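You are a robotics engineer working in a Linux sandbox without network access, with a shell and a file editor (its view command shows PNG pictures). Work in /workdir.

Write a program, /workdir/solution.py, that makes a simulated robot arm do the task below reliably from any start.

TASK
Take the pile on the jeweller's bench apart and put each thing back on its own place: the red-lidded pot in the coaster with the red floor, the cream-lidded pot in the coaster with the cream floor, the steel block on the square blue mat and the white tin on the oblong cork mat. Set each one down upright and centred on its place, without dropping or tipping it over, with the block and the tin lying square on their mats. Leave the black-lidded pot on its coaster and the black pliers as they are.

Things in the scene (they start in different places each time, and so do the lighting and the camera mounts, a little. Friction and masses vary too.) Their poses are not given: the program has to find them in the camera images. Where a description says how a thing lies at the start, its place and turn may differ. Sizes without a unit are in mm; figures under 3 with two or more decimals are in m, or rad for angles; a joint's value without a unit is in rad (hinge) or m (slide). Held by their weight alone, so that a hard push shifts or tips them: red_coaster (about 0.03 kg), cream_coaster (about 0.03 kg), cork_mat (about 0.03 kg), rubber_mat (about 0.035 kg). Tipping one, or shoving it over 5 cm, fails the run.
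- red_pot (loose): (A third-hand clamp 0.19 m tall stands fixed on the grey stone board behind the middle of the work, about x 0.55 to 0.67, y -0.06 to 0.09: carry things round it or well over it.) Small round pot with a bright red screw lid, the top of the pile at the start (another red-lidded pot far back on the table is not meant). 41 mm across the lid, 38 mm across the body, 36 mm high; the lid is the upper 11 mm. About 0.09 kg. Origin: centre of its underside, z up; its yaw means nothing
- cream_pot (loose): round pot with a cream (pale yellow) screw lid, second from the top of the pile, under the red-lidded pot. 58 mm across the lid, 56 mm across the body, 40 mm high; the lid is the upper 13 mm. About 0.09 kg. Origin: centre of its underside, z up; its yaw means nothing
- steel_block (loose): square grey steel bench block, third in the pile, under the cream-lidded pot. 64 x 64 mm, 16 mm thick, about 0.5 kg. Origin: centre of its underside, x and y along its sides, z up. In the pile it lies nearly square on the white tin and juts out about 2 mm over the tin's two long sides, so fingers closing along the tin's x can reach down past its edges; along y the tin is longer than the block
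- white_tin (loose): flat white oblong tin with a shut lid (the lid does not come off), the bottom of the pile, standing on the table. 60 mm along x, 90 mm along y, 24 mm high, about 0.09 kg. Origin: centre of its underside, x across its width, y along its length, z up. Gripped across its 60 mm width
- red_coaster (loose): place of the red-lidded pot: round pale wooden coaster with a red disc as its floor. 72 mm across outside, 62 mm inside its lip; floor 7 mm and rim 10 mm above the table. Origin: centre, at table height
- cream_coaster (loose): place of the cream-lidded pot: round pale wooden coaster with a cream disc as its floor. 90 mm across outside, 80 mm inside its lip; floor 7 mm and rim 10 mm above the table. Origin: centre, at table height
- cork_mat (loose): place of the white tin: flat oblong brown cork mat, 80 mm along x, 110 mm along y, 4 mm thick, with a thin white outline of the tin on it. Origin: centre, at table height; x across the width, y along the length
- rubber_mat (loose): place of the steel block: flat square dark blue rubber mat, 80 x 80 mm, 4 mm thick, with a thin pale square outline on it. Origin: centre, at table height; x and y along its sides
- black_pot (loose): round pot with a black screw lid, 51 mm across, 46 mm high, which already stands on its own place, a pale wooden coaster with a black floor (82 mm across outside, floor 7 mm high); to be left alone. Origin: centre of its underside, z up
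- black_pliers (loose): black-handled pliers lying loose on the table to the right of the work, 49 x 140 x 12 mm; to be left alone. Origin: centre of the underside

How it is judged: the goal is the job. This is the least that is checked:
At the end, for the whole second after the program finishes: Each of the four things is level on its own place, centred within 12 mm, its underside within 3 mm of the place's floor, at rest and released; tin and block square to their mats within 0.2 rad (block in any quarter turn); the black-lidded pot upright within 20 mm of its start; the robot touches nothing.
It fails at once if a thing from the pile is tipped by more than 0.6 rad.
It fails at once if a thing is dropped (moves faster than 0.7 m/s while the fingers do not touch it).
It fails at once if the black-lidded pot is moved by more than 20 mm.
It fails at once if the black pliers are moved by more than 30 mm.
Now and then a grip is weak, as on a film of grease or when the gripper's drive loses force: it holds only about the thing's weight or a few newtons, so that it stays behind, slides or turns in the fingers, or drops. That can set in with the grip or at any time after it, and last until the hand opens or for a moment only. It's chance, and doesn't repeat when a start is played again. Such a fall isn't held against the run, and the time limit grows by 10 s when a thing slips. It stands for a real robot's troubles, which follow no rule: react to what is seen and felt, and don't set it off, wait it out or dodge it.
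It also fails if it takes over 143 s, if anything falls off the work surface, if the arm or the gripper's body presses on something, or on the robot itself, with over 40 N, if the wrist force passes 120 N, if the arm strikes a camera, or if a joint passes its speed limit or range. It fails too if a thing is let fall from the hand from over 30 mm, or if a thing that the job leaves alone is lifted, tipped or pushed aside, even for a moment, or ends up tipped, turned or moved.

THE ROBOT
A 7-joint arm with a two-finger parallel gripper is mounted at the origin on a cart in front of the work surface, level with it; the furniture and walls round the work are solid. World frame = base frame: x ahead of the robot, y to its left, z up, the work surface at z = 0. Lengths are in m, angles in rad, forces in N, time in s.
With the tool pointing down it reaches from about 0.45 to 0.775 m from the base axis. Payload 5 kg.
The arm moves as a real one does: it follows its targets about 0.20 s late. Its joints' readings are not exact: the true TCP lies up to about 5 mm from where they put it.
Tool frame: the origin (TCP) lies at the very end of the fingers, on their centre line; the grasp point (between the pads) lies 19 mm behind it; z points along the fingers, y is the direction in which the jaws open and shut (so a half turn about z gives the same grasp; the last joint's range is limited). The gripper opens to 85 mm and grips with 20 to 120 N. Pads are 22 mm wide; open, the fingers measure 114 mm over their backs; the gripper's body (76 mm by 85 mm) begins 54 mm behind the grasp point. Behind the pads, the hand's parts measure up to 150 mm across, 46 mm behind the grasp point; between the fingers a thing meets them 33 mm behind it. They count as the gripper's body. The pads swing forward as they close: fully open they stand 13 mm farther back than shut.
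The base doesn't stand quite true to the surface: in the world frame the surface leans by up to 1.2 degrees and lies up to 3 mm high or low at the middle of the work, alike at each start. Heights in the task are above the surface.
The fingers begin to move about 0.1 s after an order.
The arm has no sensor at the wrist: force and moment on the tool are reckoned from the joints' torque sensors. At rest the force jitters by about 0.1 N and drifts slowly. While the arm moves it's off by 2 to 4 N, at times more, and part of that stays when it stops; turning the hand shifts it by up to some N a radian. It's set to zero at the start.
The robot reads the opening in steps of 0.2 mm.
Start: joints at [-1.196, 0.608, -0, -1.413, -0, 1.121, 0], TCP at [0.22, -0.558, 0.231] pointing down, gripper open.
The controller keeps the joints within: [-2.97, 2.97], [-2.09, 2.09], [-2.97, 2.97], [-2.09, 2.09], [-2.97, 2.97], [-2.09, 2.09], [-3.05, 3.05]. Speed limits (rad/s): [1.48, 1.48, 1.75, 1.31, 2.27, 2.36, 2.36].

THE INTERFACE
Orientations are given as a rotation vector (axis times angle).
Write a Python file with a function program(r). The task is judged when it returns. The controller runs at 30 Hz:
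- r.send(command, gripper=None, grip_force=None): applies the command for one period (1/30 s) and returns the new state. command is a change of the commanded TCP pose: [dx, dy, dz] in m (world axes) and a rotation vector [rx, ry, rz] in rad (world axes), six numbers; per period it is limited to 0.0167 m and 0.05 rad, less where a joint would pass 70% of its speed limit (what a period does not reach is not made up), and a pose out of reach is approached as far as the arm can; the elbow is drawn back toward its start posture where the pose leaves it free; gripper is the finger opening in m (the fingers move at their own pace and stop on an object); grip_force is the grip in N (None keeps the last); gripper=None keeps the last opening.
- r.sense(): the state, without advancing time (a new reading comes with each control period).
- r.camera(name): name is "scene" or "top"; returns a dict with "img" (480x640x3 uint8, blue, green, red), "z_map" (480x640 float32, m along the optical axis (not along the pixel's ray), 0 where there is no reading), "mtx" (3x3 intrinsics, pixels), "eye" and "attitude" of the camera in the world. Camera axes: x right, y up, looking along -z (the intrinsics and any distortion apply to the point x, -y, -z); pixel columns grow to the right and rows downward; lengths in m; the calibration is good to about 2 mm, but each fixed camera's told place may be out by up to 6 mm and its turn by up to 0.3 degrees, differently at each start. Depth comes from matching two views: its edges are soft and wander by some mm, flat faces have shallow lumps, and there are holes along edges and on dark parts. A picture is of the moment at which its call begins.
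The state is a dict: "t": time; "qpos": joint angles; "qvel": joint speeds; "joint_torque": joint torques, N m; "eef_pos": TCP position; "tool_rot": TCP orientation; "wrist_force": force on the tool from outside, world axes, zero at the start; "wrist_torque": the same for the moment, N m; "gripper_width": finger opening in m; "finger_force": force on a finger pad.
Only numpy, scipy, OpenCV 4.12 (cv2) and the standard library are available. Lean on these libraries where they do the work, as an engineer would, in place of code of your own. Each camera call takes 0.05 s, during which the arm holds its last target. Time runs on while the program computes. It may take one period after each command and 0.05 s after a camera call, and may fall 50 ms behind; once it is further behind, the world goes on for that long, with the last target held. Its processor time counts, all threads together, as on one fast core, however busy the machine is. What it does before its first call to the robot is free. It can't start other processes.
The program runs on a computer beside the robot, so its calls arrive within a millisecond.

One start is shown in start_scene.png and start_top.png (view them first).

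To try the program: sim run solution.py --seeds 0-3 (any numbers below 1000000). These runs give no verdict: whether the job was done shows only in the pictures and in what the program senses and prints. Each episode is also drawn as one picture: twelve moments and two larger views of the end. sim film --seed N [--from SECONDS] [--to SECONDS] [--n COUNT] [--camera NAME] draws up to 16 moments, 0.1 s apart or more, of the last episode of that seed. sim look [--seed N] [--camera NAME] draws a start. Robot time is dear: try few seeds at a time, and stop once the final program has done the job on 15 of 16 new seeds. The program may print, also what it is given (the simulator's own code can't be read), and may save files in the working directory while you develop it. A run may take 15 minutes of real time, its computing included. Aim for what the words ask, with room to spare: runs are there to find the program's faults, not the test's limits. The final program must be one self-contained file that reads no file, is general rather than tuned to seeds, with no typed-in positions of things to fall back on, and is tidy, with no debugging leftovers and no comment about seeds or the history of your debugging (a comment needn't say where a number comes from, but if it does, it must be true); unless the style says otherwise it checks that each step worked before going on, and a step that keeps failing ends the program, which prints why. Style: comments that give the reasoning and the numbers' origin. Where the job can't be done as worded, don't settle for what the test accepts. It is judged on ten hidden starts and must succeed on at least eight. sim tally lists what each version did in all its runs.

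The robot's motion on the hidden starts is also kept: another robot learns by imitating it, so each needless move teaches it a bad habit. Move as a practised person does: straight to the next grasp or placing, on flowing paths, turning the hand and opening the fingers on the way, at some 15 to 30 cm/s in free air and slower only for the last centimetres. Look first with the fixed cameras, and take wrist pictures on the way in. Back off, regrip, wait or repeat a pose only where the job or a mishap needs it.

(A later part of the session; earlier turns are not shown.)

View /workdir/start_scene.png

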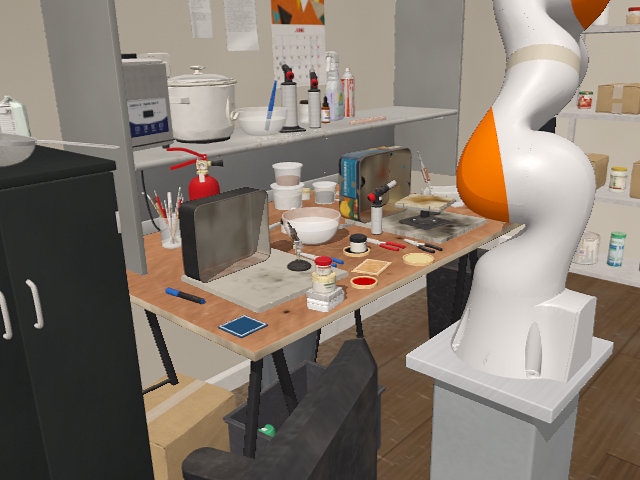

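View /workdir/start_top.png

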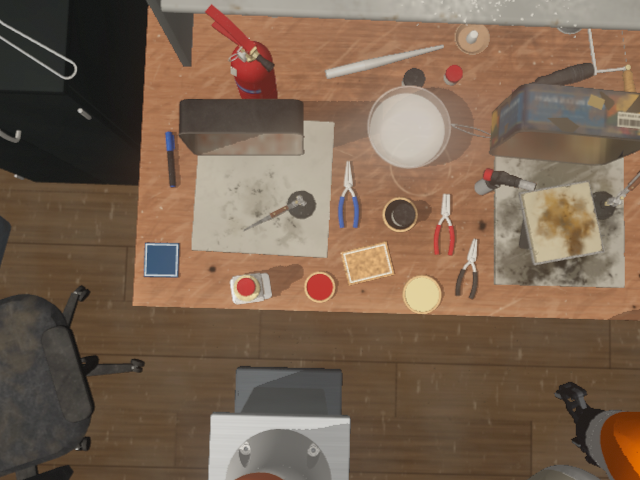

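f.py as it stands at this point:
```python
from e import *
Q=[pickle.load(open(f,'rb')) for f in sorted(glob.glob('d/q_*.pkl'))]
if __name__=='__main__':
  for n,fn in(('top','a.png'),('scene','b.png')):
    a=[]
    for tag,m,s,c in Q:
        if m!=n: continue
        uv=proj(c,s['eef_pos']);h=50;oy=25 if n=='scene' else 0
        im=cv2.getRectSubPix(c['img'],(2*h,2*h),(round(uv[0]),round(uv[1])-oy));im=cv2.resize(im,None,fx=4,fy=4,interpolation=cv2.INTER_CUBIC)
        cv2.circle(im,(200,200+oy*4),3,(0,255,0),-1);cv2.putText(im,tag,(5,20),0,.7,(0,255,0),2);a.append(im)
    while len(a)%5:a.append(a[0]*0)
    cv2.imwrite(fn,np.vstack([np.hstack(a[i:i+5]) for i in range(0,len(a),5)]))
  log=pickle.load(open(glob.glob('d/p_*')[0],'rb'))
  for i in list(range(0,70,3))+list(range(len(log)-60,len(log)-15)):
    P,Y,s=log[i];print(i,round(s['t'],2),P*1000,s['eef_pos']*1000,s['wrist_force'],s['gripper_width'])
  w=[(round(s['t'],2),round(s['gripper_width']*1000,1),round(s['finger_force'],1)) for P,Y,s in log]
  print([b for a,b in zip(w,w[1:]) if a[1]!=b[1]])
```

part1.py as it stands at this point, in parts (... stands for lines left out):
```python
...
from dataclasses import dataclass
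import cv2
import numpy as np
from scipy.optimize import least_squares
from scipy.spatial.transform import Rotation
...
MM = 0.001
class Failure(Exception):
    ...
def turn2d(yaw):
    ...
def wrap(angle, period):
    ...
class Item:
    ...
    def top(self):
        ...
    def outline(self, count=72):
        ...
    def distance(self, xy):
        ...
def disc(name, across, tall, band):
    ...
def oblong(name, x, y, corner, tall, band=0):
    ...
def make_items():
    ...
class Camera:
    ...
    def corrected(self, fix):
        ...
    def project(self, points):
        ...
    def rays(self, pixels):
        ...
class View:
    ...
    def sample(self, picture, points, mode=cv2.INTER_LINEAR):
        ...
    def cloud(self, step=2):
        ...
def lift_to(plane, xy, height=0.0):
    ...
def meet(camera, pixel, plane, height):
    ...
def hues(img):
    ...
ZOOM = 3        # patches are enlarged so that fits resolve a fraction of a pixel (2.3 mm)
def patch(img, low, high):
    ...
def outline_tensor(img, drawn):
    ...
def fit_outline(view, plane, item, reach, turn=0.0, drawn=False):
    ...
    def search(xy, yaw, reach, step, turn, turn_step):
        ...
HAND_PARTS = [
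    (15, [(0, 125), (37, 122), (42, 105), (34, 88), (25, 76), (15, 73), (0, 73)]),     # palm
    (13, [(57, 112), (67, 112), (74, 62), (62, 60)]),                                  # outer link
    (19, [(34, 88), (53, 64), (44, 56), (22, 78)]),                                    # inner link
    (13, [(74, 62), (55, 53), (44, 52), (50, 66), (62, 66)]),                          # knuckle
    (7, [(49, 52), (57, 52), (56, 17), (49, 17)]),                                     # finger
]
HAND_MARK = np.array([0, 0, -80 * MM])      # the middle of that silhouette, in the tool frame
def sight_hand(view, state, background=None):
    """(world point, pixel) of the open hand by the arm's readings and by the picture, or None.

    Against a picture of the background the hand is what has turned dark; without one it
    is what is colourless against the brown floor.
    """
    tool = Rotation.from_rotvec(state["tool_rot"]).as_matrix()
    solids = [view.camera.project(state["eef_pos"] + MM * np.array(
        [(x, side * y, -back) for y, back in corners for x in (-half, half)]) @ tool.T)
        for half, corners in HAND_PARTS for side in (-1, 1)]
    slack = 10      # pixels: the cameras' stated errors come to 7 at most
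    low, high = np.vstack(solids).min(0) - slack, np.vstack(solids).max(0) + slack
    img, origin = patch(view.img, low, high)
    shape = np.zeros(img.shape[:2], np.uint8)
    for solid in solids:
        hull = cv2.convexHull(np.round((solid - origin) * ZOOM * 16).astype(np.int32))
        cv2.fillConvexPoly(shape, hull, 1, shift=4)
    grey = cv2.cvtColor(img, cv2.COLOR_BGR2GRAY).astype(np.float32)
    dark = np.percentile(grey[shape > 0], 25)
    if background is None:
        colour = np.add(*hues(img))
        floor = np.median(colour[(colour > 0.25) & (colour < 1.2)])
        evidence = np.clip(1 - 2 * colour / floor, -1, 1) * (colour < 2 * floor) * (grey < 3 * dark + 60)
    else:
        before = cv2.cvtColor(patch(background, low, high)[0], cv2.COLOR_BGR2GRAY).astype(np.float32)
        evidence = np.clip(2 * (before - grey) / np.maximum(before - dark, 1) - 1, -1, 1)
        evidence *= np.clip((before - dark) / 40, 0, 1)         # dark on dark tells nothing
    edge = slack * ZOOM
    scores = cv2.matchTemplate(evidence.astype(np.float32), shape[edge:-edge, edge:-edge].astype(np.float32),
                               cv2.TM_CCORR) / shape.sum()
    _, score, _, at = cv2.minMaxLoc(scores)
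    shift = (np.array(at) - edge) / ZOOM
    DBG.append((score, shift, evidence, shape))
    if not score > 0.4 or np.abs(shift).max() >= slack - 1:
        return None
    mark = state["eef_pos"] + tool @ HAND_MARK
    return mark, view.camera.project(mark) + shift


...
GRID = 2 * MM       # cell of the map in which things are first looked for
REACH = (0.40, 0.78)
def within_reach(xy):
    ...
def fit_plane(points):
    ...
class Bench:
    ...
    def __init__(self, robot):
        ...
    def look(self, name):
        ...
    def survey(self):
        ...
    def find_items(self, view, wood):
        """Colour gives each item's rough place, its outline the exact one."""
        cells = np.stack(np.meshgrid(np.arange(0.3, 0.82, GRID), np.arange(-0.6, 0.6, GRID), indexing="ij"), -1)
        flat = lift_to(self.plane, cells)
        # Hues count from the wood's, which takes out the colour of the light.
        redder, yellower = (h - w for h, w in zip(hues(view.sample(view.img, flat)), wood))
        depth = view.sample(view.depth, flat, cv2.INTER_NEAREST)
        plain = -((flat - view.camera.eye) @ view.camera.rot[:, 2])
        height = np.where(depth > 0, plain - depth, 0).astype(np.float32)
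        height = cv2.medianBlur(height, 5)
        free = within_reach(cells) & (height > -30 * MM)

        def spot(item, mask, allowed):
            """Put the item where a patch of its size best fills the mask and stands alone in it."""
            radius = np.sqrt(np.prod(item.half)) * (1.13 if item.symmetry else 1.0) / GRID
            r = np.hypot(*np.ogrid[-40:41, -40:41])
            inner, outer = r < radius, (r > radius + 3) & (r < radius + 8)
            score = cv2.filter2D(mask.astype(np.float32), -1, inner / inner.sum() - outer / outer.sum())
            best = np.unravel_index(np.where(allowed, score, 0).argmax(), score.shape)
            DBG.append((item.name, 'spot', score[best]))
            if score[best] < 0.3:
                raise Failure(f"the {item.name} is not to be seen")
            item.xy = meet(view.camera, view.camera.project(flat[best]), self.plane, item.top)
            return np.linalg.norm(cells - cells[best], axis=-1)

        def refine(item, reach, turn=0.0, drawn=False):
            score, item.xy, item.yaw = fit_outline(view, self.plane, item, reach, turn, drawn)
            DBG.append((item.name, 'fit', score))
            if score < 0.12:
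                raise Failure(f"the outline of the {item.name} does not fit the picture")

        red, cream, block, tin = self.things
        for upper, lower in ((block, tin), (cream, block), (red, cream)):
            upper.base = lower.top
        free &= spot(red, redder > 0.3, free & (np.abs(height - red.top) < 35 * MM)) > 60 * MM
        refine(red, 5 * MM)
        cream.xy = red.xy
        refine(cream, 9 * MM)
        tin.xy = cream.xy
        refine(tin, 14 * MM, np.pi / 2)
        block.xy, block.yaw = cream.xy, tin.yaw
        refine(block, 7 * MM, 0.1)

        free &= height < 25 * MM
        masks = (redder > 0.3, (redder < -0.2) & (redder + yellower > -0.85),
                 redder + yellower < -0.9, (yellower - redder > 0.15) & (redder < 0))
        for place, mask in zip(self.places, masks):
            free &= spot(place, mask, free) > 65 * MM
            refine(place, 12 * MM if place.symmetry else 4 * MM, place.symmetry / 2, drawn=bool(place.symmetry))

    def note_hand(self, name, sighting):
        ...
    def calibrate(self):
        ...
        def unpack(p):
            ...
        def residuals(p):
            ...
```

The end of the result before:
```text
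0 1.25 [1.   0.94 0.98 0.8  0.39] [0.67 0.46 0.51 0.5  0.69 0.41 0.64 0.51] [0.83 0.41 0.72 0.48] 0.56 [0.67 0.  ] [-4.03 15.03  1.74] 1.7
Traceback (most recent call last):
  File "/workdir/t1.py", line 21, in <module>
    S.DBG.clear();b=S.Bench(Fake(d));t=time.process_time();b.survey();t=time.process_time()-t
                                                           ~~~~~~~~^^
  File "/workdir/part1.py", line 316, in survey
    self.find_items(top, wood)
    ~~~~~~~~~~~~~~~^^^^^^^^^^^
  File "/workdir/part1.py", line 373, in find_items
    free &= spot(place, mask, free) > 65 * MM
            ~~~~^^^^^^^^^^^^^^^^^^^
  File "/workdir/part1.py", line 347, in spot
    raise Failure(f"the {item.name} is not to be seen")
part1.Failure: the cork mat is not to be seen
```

```bash
cd /workdir; cat > t2.py <<'E'
from f import *
import part1 as S
a=[]
for i in (0,1,4,9,17,20,22,18):
    o=ortho(D[i]['top'][0],0,.38,.72,-.45,.4,.002);r,y=S.hues(o);r-=np.median(r[r>.2]);y-=np.median(y[S.hues(o)[0]>.2])
    f=lambda x:cv2.applyColorMap(np.clip(x*400+128,0,255).astype(np.uint8),cv2.COLORMAP_JET)
    a.append(np.hstack([o,f(r),f(y),f(y-r)]))
cv2.imwrite('a.png',np.vstack(a))
E
python3 t2.py
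```

View /workdir/a.png

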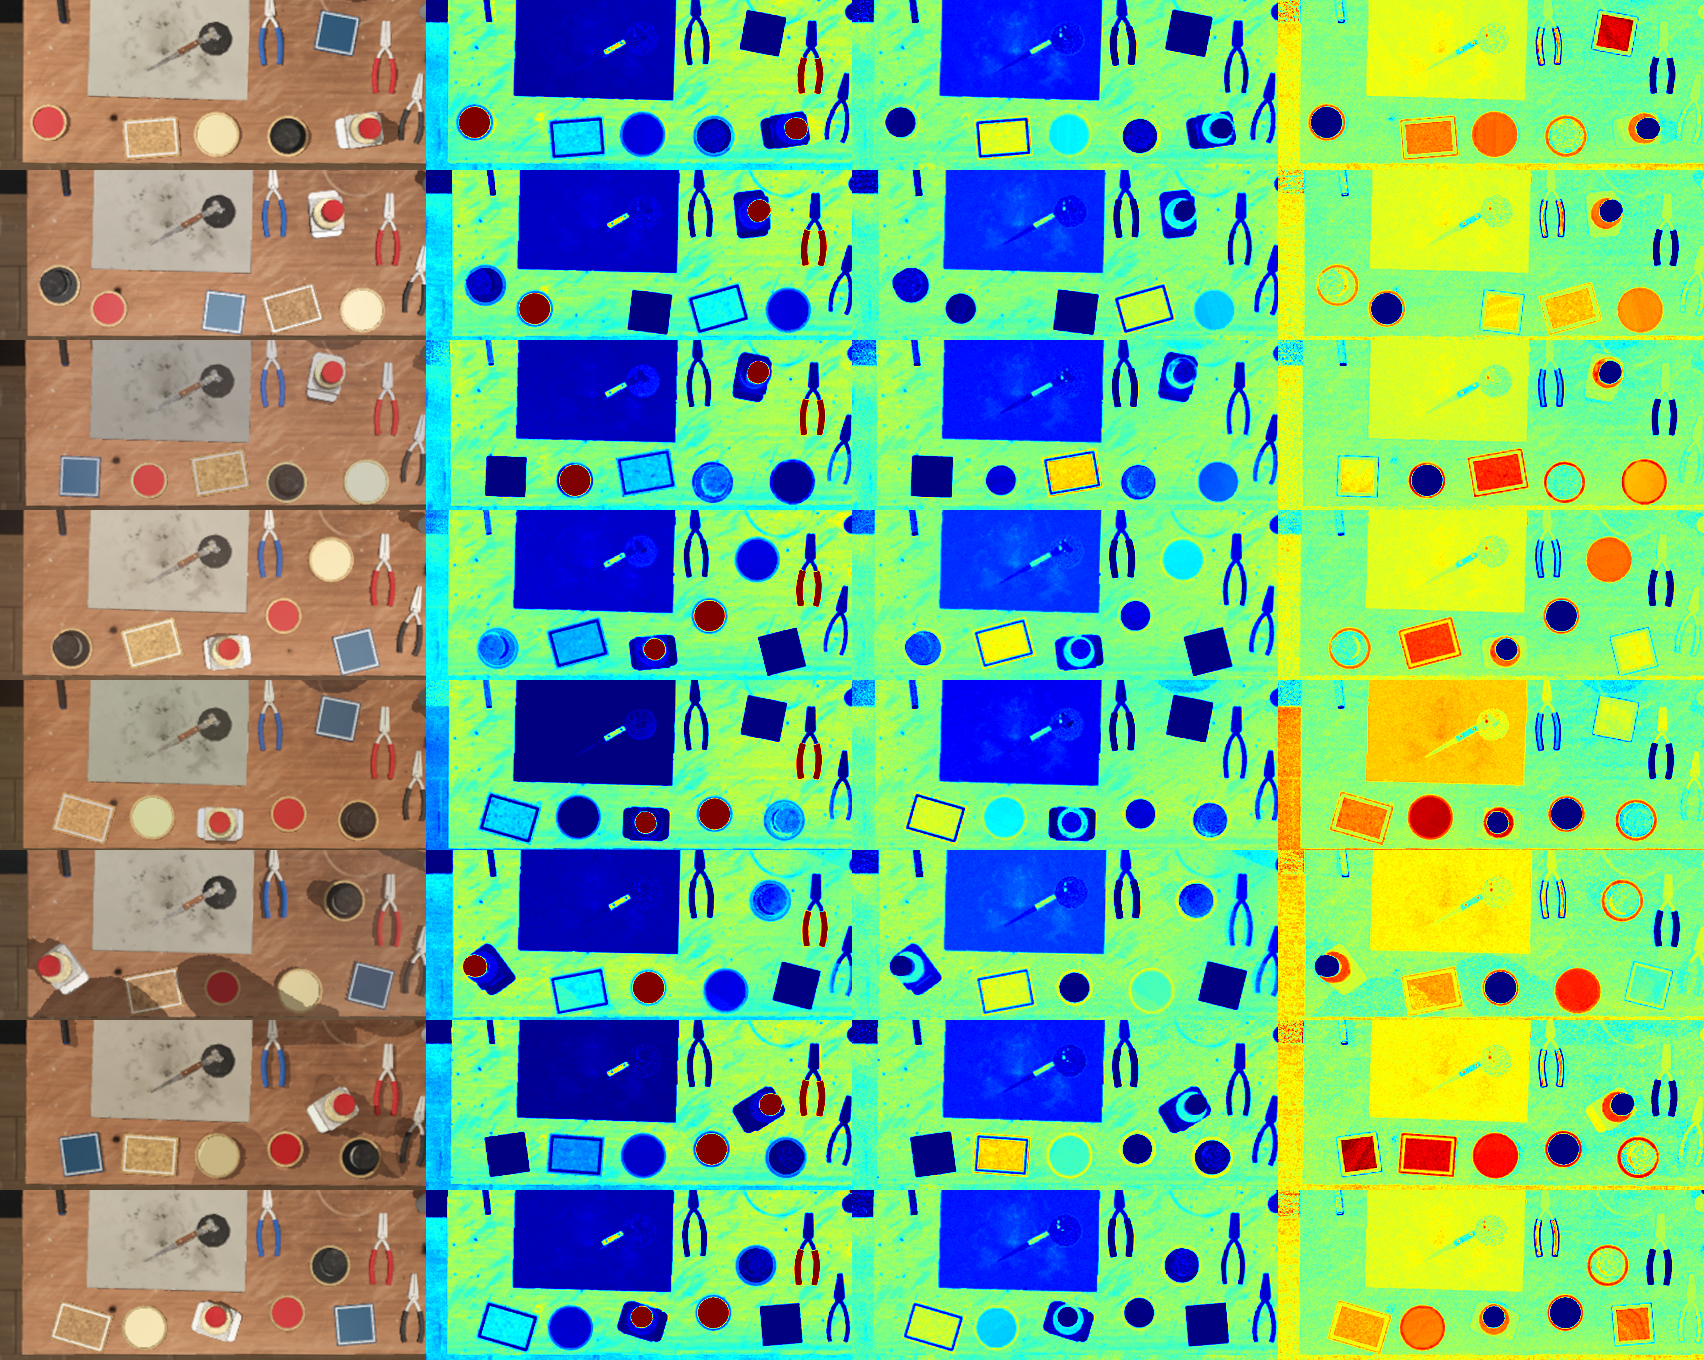

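```bash
cd /workdir; python3 - <<'E'
s=open('part1.py').read()
a=s.index("        masks = (redder");b=s.index("        for place, mask in")
s=s[:a]+"""        golden = yellower - redder > 0.07
        masks = (redder > 0.25, golden & (redder < -0.15) & (yellower < 0.02),
                 redder + yellower < -0.7, golden & (yellower > -0.02))
"""+s[b:]
s=s.replace("spot(red, redder > 0.3","spot(red, redder > 0.25")
open('part1.py','w').write(s)
E
OMP_NUM_THREADS=1 OPENBLAS_NUM_THREADS=1 python3 t1.py
```

View /workdir/a.png

View /workdir/b.png

View /workdir/c.png

```text
0 0.73 [1.   0.96 1.   0.87 0.59] [0.67 0.46 0.51 0.5  0.69 0.41 0.64 0.51] [0.83 0.41 0.72 0.48] 0.56 [0.67 0.  ] [-3.98 15.02  1.7 ] 1.7
1 0.59 [0.99 0.94 1.   0.82 0.67] [0.68 0.45 0.55 0.47 0.62 0.38 0.57 0.55] [0.85 0.5  0.71 0.64] 0.60 [4.67 2.  ] [-1.34 11.23  4.69] 0.5
2 0.53 [1.   0.96 1.   0.85 0.64] [0.71 0.53 0.54 0.51 0.73 0.39 0.63 0.48] [0.84 0.51 0.72 0.6 ] 0.51 [-3.  4.] [-4.1  18.11  2.47] 0.4
3 0.56 [0.98 0.98 1.   0.83 0.65] [0.67 0.45 0.52 0.51 0.74 0.39 0.59 0.54] [0.75 0.51 0.69 0.49] 0.64 [0.67 1.33] [-2.32 11.74  1.04] 1.1
4 0.55 [0.99 0.96 1.   0.82 0.64] [0.67 0.44 0.56 0.47 0.66 0.35 0.56 0.48] [0.81 0.49 0.71 0.67] 0.48 [3.33 2.  ] [-4.4  11.28  6.73] 0.6
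5 0.53 [1.   0.97 1.   0.84 0.65] [0.74 0.54 0.5  0.52 0.73 0.35 0.55 0.51] [0.79 0.5  0.71 0.72] 0.56 [-1.33  6.  ] [-7.37 12.29  3.45] 0.7
6 0.53 [1.   0.94 1.   0.88 0.63] [0.67 0.43 0.55 0.43 0.63 0.39 0.56 0.41] [0.86 0.56 0.71 0.66] 0.48 [-0.33  3.33] [ 0.43 13.02  2.87] 1.4
7 0.54 [0.99 0.96 1.   0.84 0.63] [0.72 0.42 0.52 0.36 0.72 0.4  0.6  0.49] [0.75 0.55 0.67 0.56] 0.60 [1.33 0.67] [-3.71 12.09  1.44] 1.2
8 0.54 [0.99 0.98 1.   0.86 0.64] [0.69 0.38 0.55 0.46 0.76 0.42 0.64 0.54] [0.86 0.39 0.63 0.71] 0.63 [2. 6.] [-8.17 12.74  4.25] 0.5
9 0.79 [0.98 0.94 1.   0.81 0.63] [0.63 0.36 0.51 0.43 0.63 0.42 0.59 0.51] [0.28 0.35 0.68 0.66] 0.54 [-0.67  2.33] [-7.53 17.15  4.99] 1.7
10 0.53 [1.   0.98 1.   0.83 0.64] [0.7  0.48 0.5  0.49 0.66 0.4  0.57 0.47] [0.83 0.55 0.38 0.67] 0.56 [-0.67 -1.  ] [-8.7  10.72  3.74] 0.6
11 0.54 [1.   0.94 1.   0.88 0.62] [0.73 0.46 0.52 0.54 0.65 0.31 0.57 0.48] [0.81 0.46 0.73 0.72] 0.46 [2.33 3.  ] [-6.86 11.75  8.32] 1.7
12 0.56 [0.98 0.98 1.   0.82 0.67] [0.68 0.37 0.51 0.45 0.66 0.48 0.55 0.48] [0.88 0.47 0.72 0.72] 0.57 [-2.33  3.  ] [ 0.53 12.26  1.06] 1.7
13 0.55 [0.98 0.97 1.   0.83 0.61] [0.64 0.46 0.54 0.45 0.75 0.45 0.62 0.5 ] [0.74 0.46 0.4  0.65] 0.57 [-1.33  2.33] [-5.94 13.42  5.54] 2.1
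14 0.54 [1.   0.95 1.   0.81 0.63] [0.59 0.44 0.52 0.41 0.61 0.42 0.59 0.53] [0.84 0.51 0.72 0.68] 0.53 [0.   1.33] [ 1.56 12.94  1.28] 1.0
15 0.52 [1.   0.95 1.   0.82 0.65] [0.68 0.46 0.54 0.53 0.6  0.36 0.48 0.48] [0.86 0.54 0.7  0.68] 0.28 [0.67 2.33] [-6.71 13.77  3.35] 0.5
16 0.45 [1.   0.97 1.   0.83 0.68] [0.74 0.57 0.54 0.53 0.72 0.42 0.58 0.56] [0.84 0.61 0.72 0.71] 0.58 [4.   4.33] [-1.46 12.85 -2.11] 1.1
17 0.46 [0.99 0.97 1.   0.88 0.63] [0.66 0.39 0.53 0.51 0.69 0.39 0.63 0.5 ] [0.84 0.48 0.5  0.66] 0.24 [0.   5.33] [-3.5  14.43  4.49] 0.9
18 0.48 [0.97 0.98 1.   0.84 0.66] [0.67 0.37 0.55 0.44 0.66 0.5  0.61 0.55] [0.78 0.51 0.7  0.68] 0.52 [-3.    0.33] [-9.86 14.33  4.11] 1.2
19 0.54 [0.97 0.97 1.   0.85 0.62] [0.67 0.44 0.55 0.51 0.69 0.42 0.6  0.56] [0.83 0.52 0.7  0.7 ] 0.53 [-3.33 -0.67] [-7.24 11.02  2.5 ] 0.8
20 0.52 [0.99 0.99 0.98 0.83 0.61] [0.59 0.4  0.48 0.37 0.66 0.47 0.62 0.54] [0.8  0.5  0.71 0.67] 0.60 [6. 3.] [-5.5  11.15  6.75] 0.6
21 0.55 [0.98 0.97 1.   0.84 0.64] [0.7  0.46 0.54 0.48 0.69 0.4  0.6  0.51] [0.87 0.56 0.73 0.73] 0.58 [-1.    0.67] [ 3.   14.48  2.69] 1.1
22 0.54 [1.   0.96 0.98 0.88 0.62] [0.62 0.39 0.54 0.49 0.74 0.47 0.64 0.51] [0.8  0.39 0.72 0.65] 0.56 [1.67 3.  ] [-1.01 12.23  1.47] 1.2
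23 0.77 [1.   0.96 1.   0.86 0.63] [0.69 0.48 0.5  0.52 0.71 0.3  0.57 0.48] [0.75 0.48 0.67 0.63] 0.50 [2.   4.33] [ 3.29 14.02 -3.03] 1.8
```

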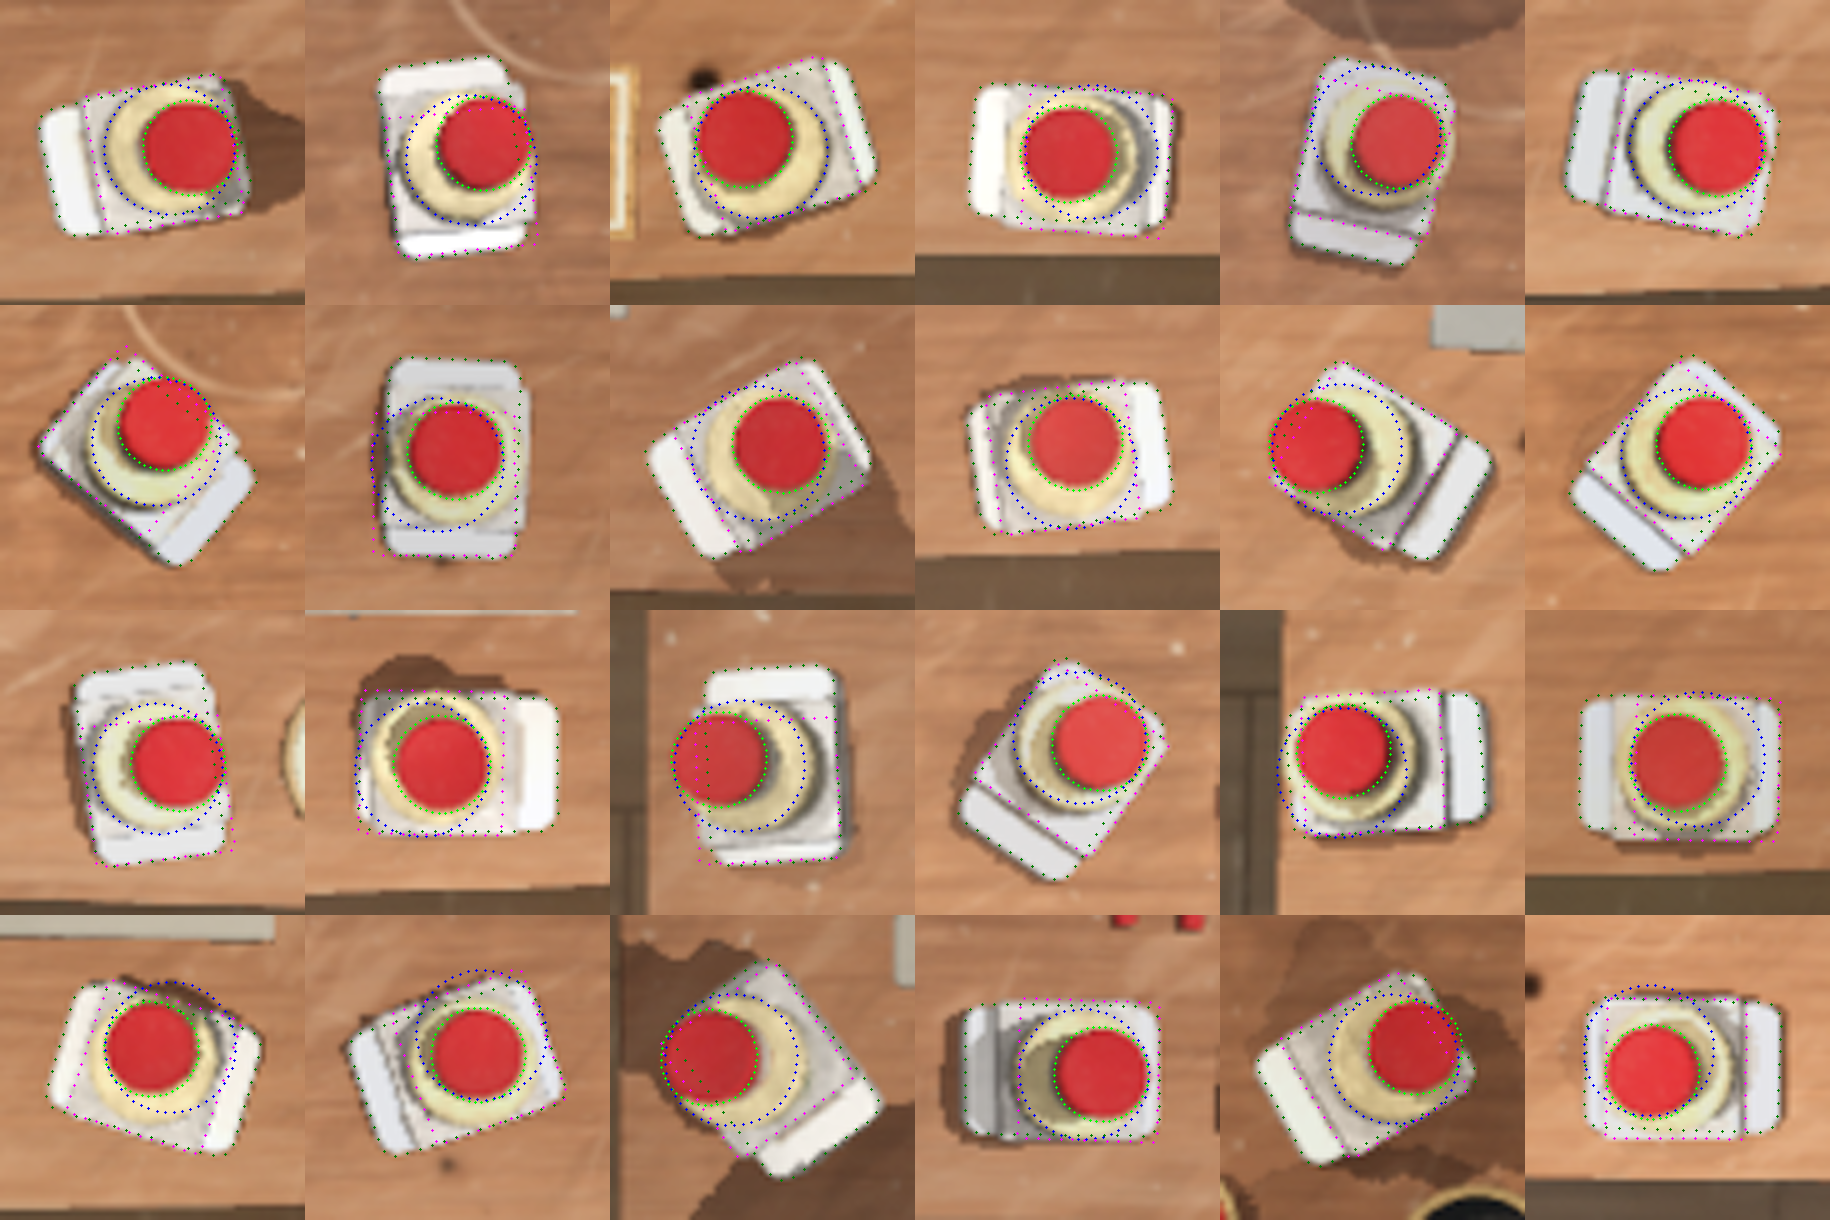

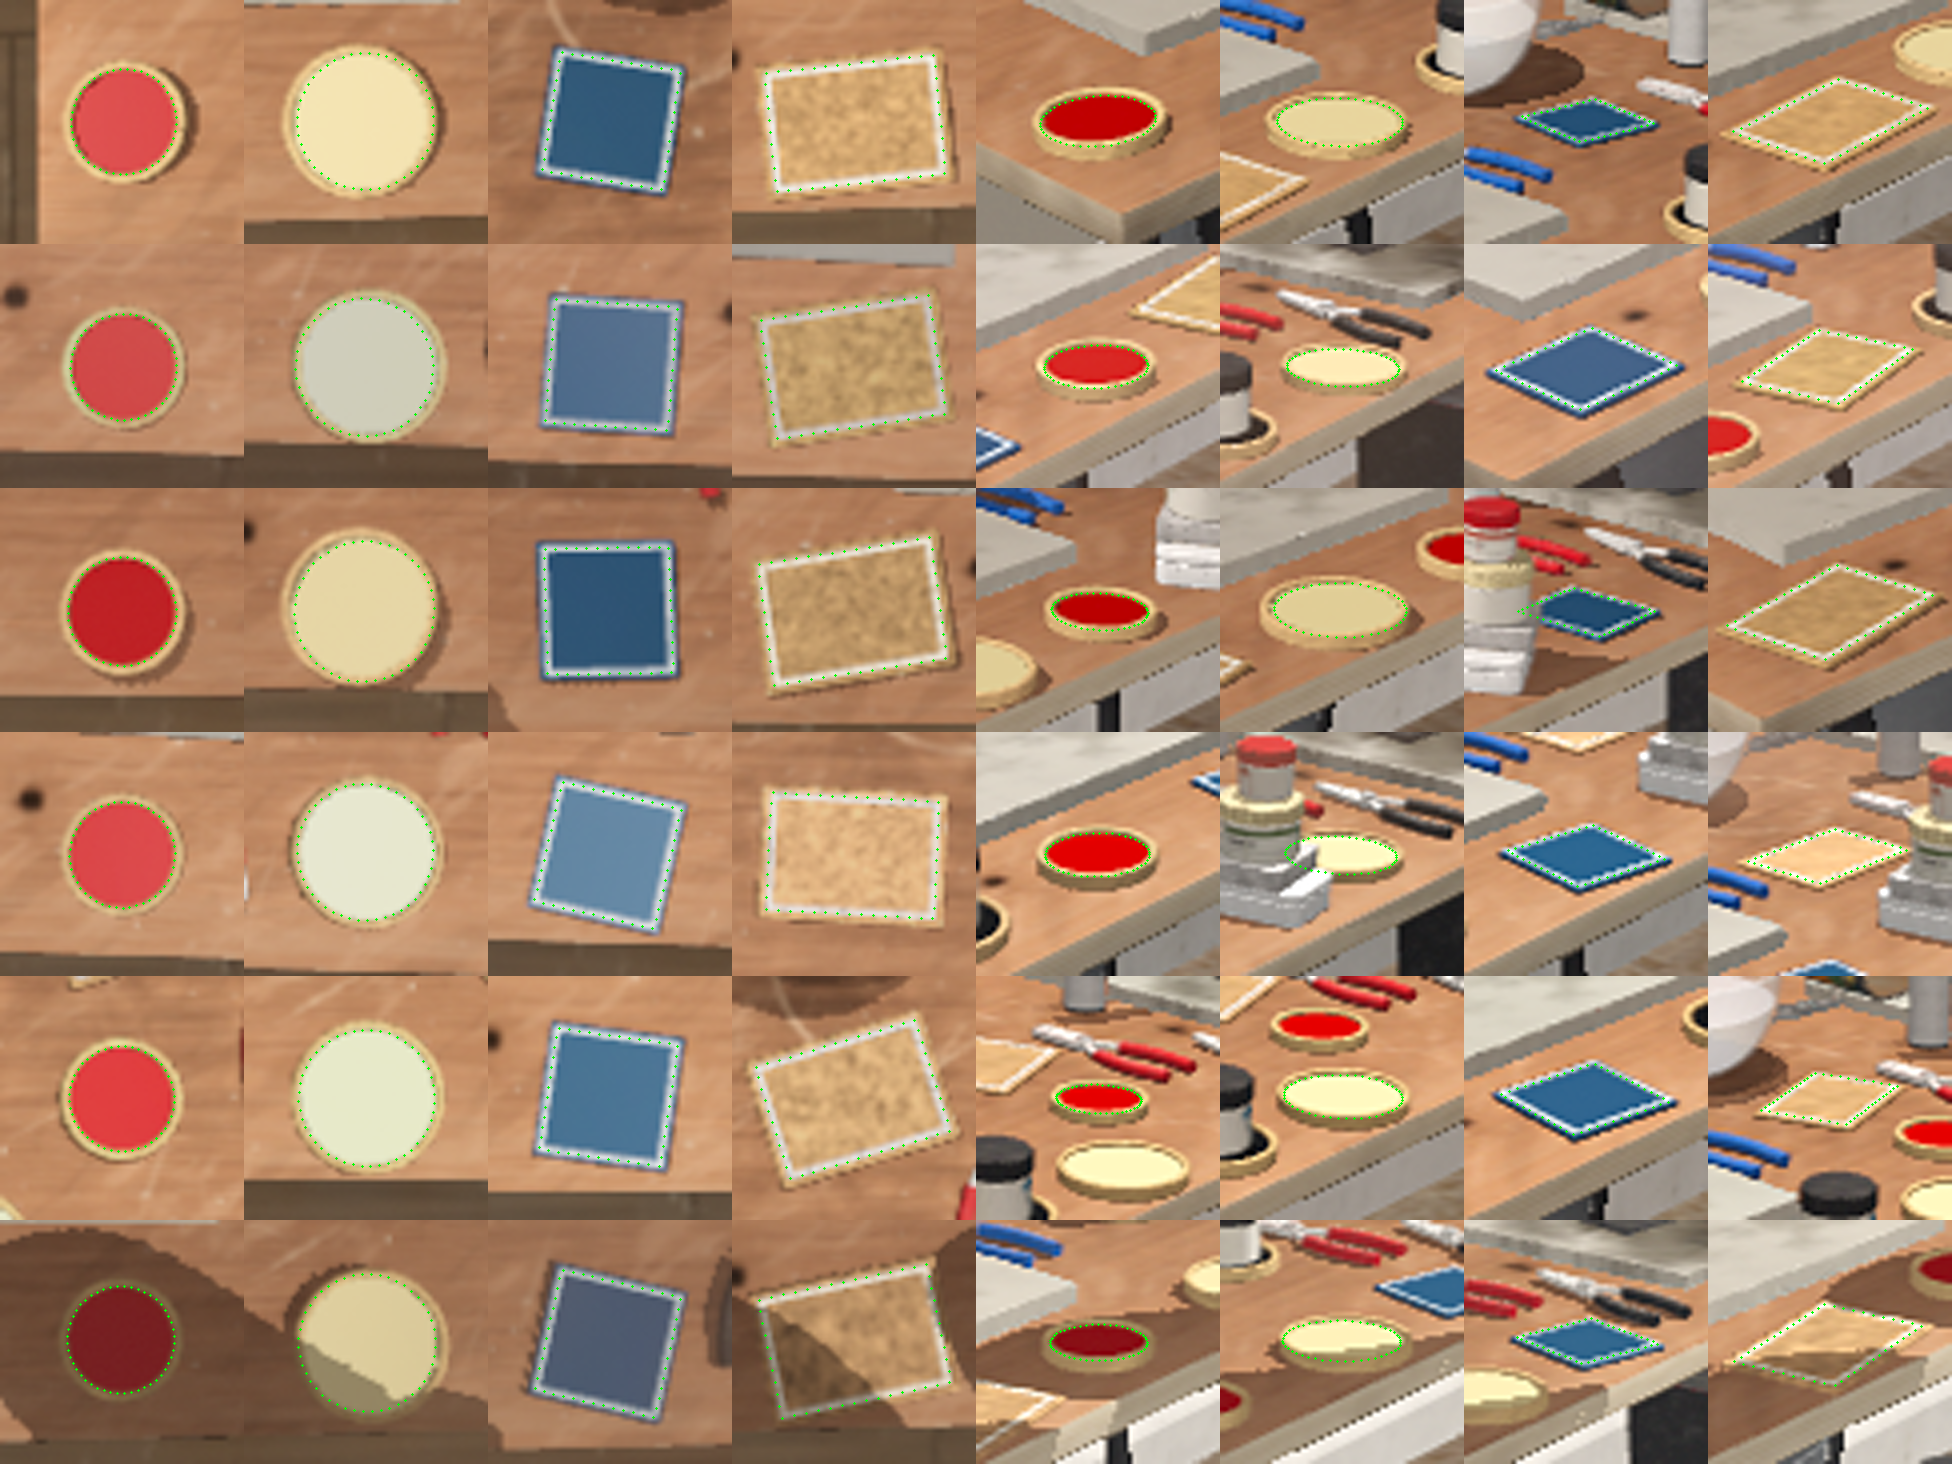

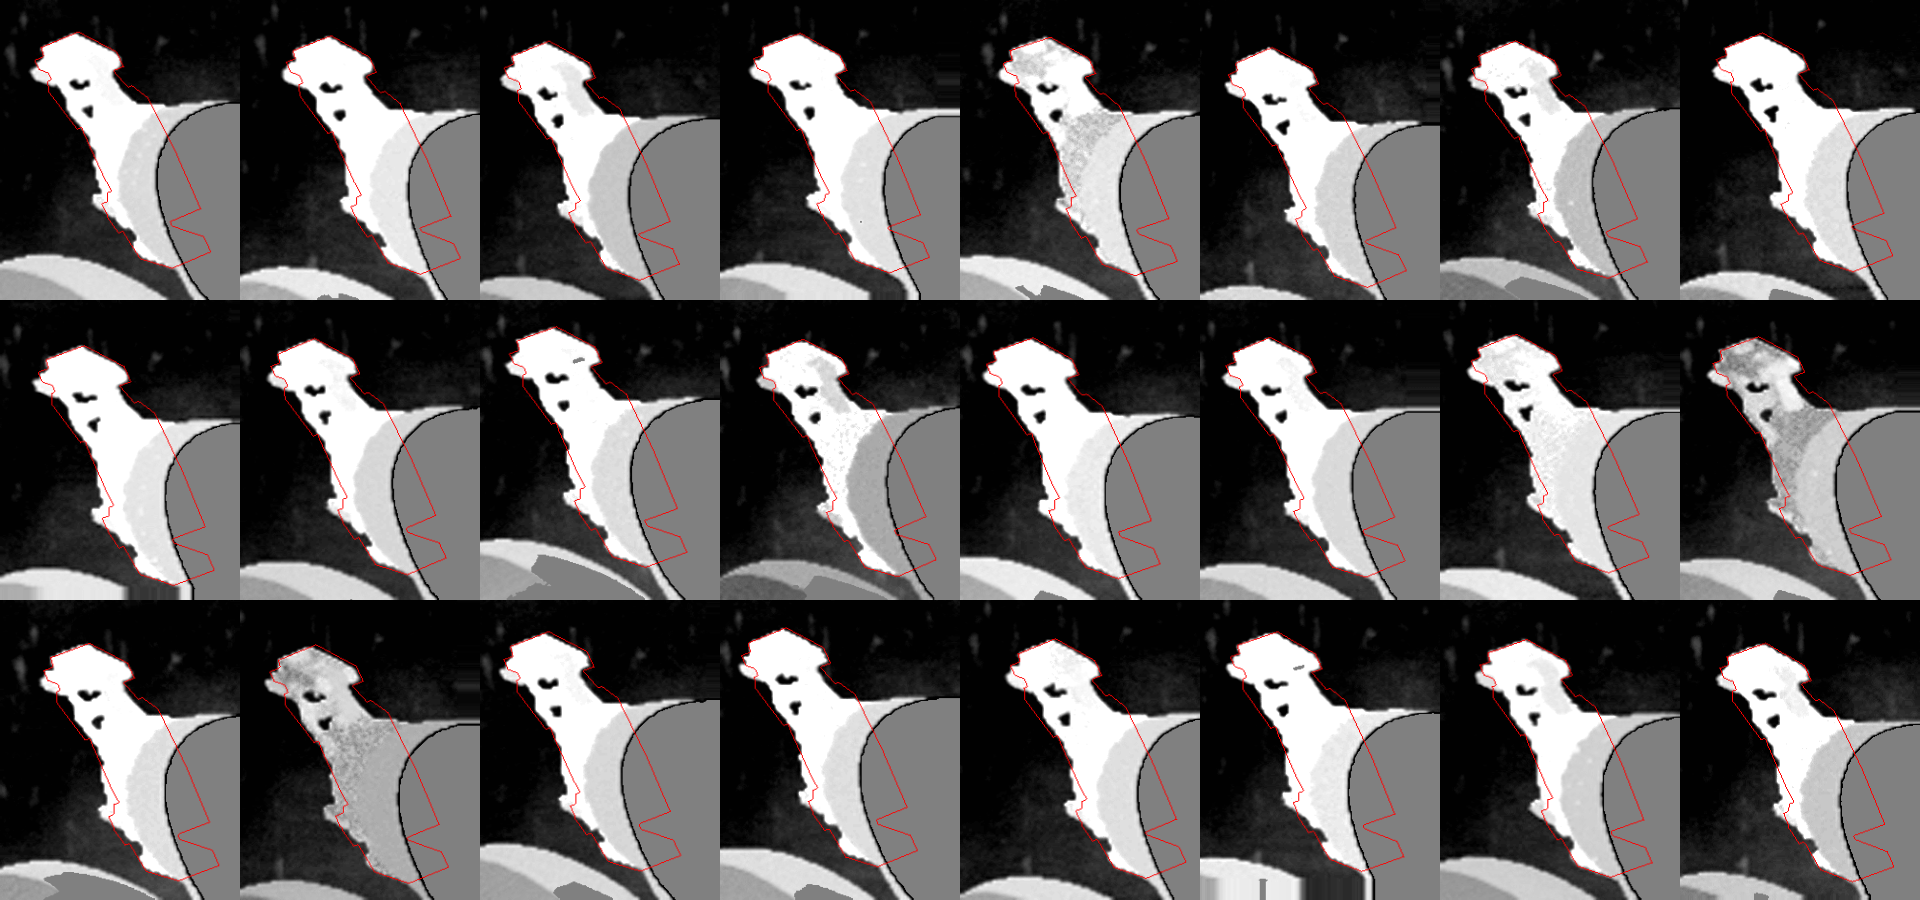

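```bash
cd /workdir; python3 - <<'E'
s=open('part1.py').read()
s=s.replace("""        before = cv2.cvtColor(patch(background, low, high)[0], cv2.COLOR_BGR2GRAY).astype(np.float32)
""","""        old = patch(background, low, high)[0]
        before = cv2.cvtColor(old, cv2.COLOR_BGR2GRAY).astype(np.float32)
""").replace("""    edge = slack * ZOOM
""","""        if OCC: evidence *= ~((grey > 70) & (np.abs(np.add(*hues(img)) - np.add(*hues(old))) > 0.3))
    edge = slack * ZOOM
""").replace("DBG=[]","DBG=[];OCC=0")
open('part1.py','w').write(s)
E
cat > t3.py <<'E'
from f import *
import part1 as S,time
bg={n:c['img'] for tag,n,s,c in Q[:2]};H=[]
for nn in('top','scene'):
 for k,(tag,n,s,c) in enumerate(Q):
    if n!=nn or s['gripper_width']<.08:continue
    S.OCC=n=='top'
    v=S.View(S.Camera(c['mtx'],c['eye'],R.from_rotvec(c['attitude']).as_matrix()),c['img'],None);t=time.time()
    S.sight_hand(v,s,None if n=='top' and k<4 else bg[n]);h=S.DBG[-1]
    print(n,tag,s['eef_pos'],'%.2f'%h[0],h[1],'%.3f'%(time.time()-t))
    e=cv2.cvtColor((h[2]*127+128).astype(np.uint8),cv2.COLOR_GRAY2BGR);cs,_=cv2.findContours(h[3],cv2.RETR_LIST,cv2.CHAIN_APPROX_NONE);cv2.drawContours(e,cs,-1,(0,0,255),1,offset=tuple(np.round(h[1]*3).astype(int).tolist()));H.append(cv2.resize(e,(270,270)))
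cv2.imwrite('c.png',np.vstack([np.hstack(H[i:i+7]) for i in range(0,28,7)]))
E
python3 t3.py
```

View /workdir/c.png

```text
top bg [ 0.22 -0.56  0.23] 0.51 [-3.  4.] 0.023
top mid [ 0.29 -0.51  0.22] 0.39 [-3.  4.] 0.017
top a [ 0.42 -0.42  0.2 ] 0.40 [-2.67  3.67] 0.018
top b [ 0.46 -0.3   0.16] 0.28 [-10.  10.] 0.013
top b [ 0.46 -0.3   0.16] 0.18 [-10.     9.33] 0.015
top b [ 0.46 -0.3   0.16] 0.17 [-2.33  2.67] 0.013
top b [ 0.46 -0.3   0.16] 0.31 [-10.     5.33] 0.019
top mid [ 0.46 -0.19  0.16] 0.08 [-10.    -0.67] 0.014
top c [ 0.46 -0.    0.16] 0.00 [-2.   -1.67] 0.012
top d [0.46 0.3  0.16] 0.09 [ 7.33 10.  ] 0.020
top d [0.46 0.3  0.16] 0.00 [9.67 8.33] 0.012
top d [0.46 0.3  0.16] 0.05 [ 1.67 -1.33] 0.016
top d [0.46 0.3  0.16] 0.17 [ 2.67 10.  ] 0.013
top d [0.46 0.3  0.16] 0.09 [8.33 9.  ] 0.017
scene bg [ 0.22 -0.56  0.23] -0.10 [-10.  10.] 0.011
scene mid [ 0.3  -0.51  0.22] -0.14 [-10.  10.] 0.012
scene a [ 0.42 -0.42  0.2 ] 0.41 [0. 1.] 0.011
scene b [ 0.46 -0.3   0.16] 0.65 [-0.33  0.33] 0.010
scene b [ 0.46 -0.3   0.16] 0.65 [-0.33  1.  ] 0.011
scene b [ 0.46 -0.3   0.16] 0.65 [0.   0.67] 0.012
scene b [ 0.46 -0.3   0.16] 0.68 [ -1. -10.] 0.009
scene mid [ 0.46 -0.18  0.16] 0.45 [ 0. -1.] 0.010
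scene c [ 0.46 -0.    0.16] 0.57 [0.33 0.33] 0.012
scene d [0.46 0.3  0.16] 0.66 [ -0.67 -10.  ] 0.011
scene d [0.46 0.3  0.16] 0.70 [ 0.33 -0.33] 0.016
scene d [0.46 0.3  0.16] 0.75 [-0.33  0.  ] 0.016
scene d [0.46 0.3  0.16] 0.73 [-0.33 -0.33] 0.015
scene d [0.46 0.3  0.16] 0.66 [ -0.33 -10.  ] 0.012
```

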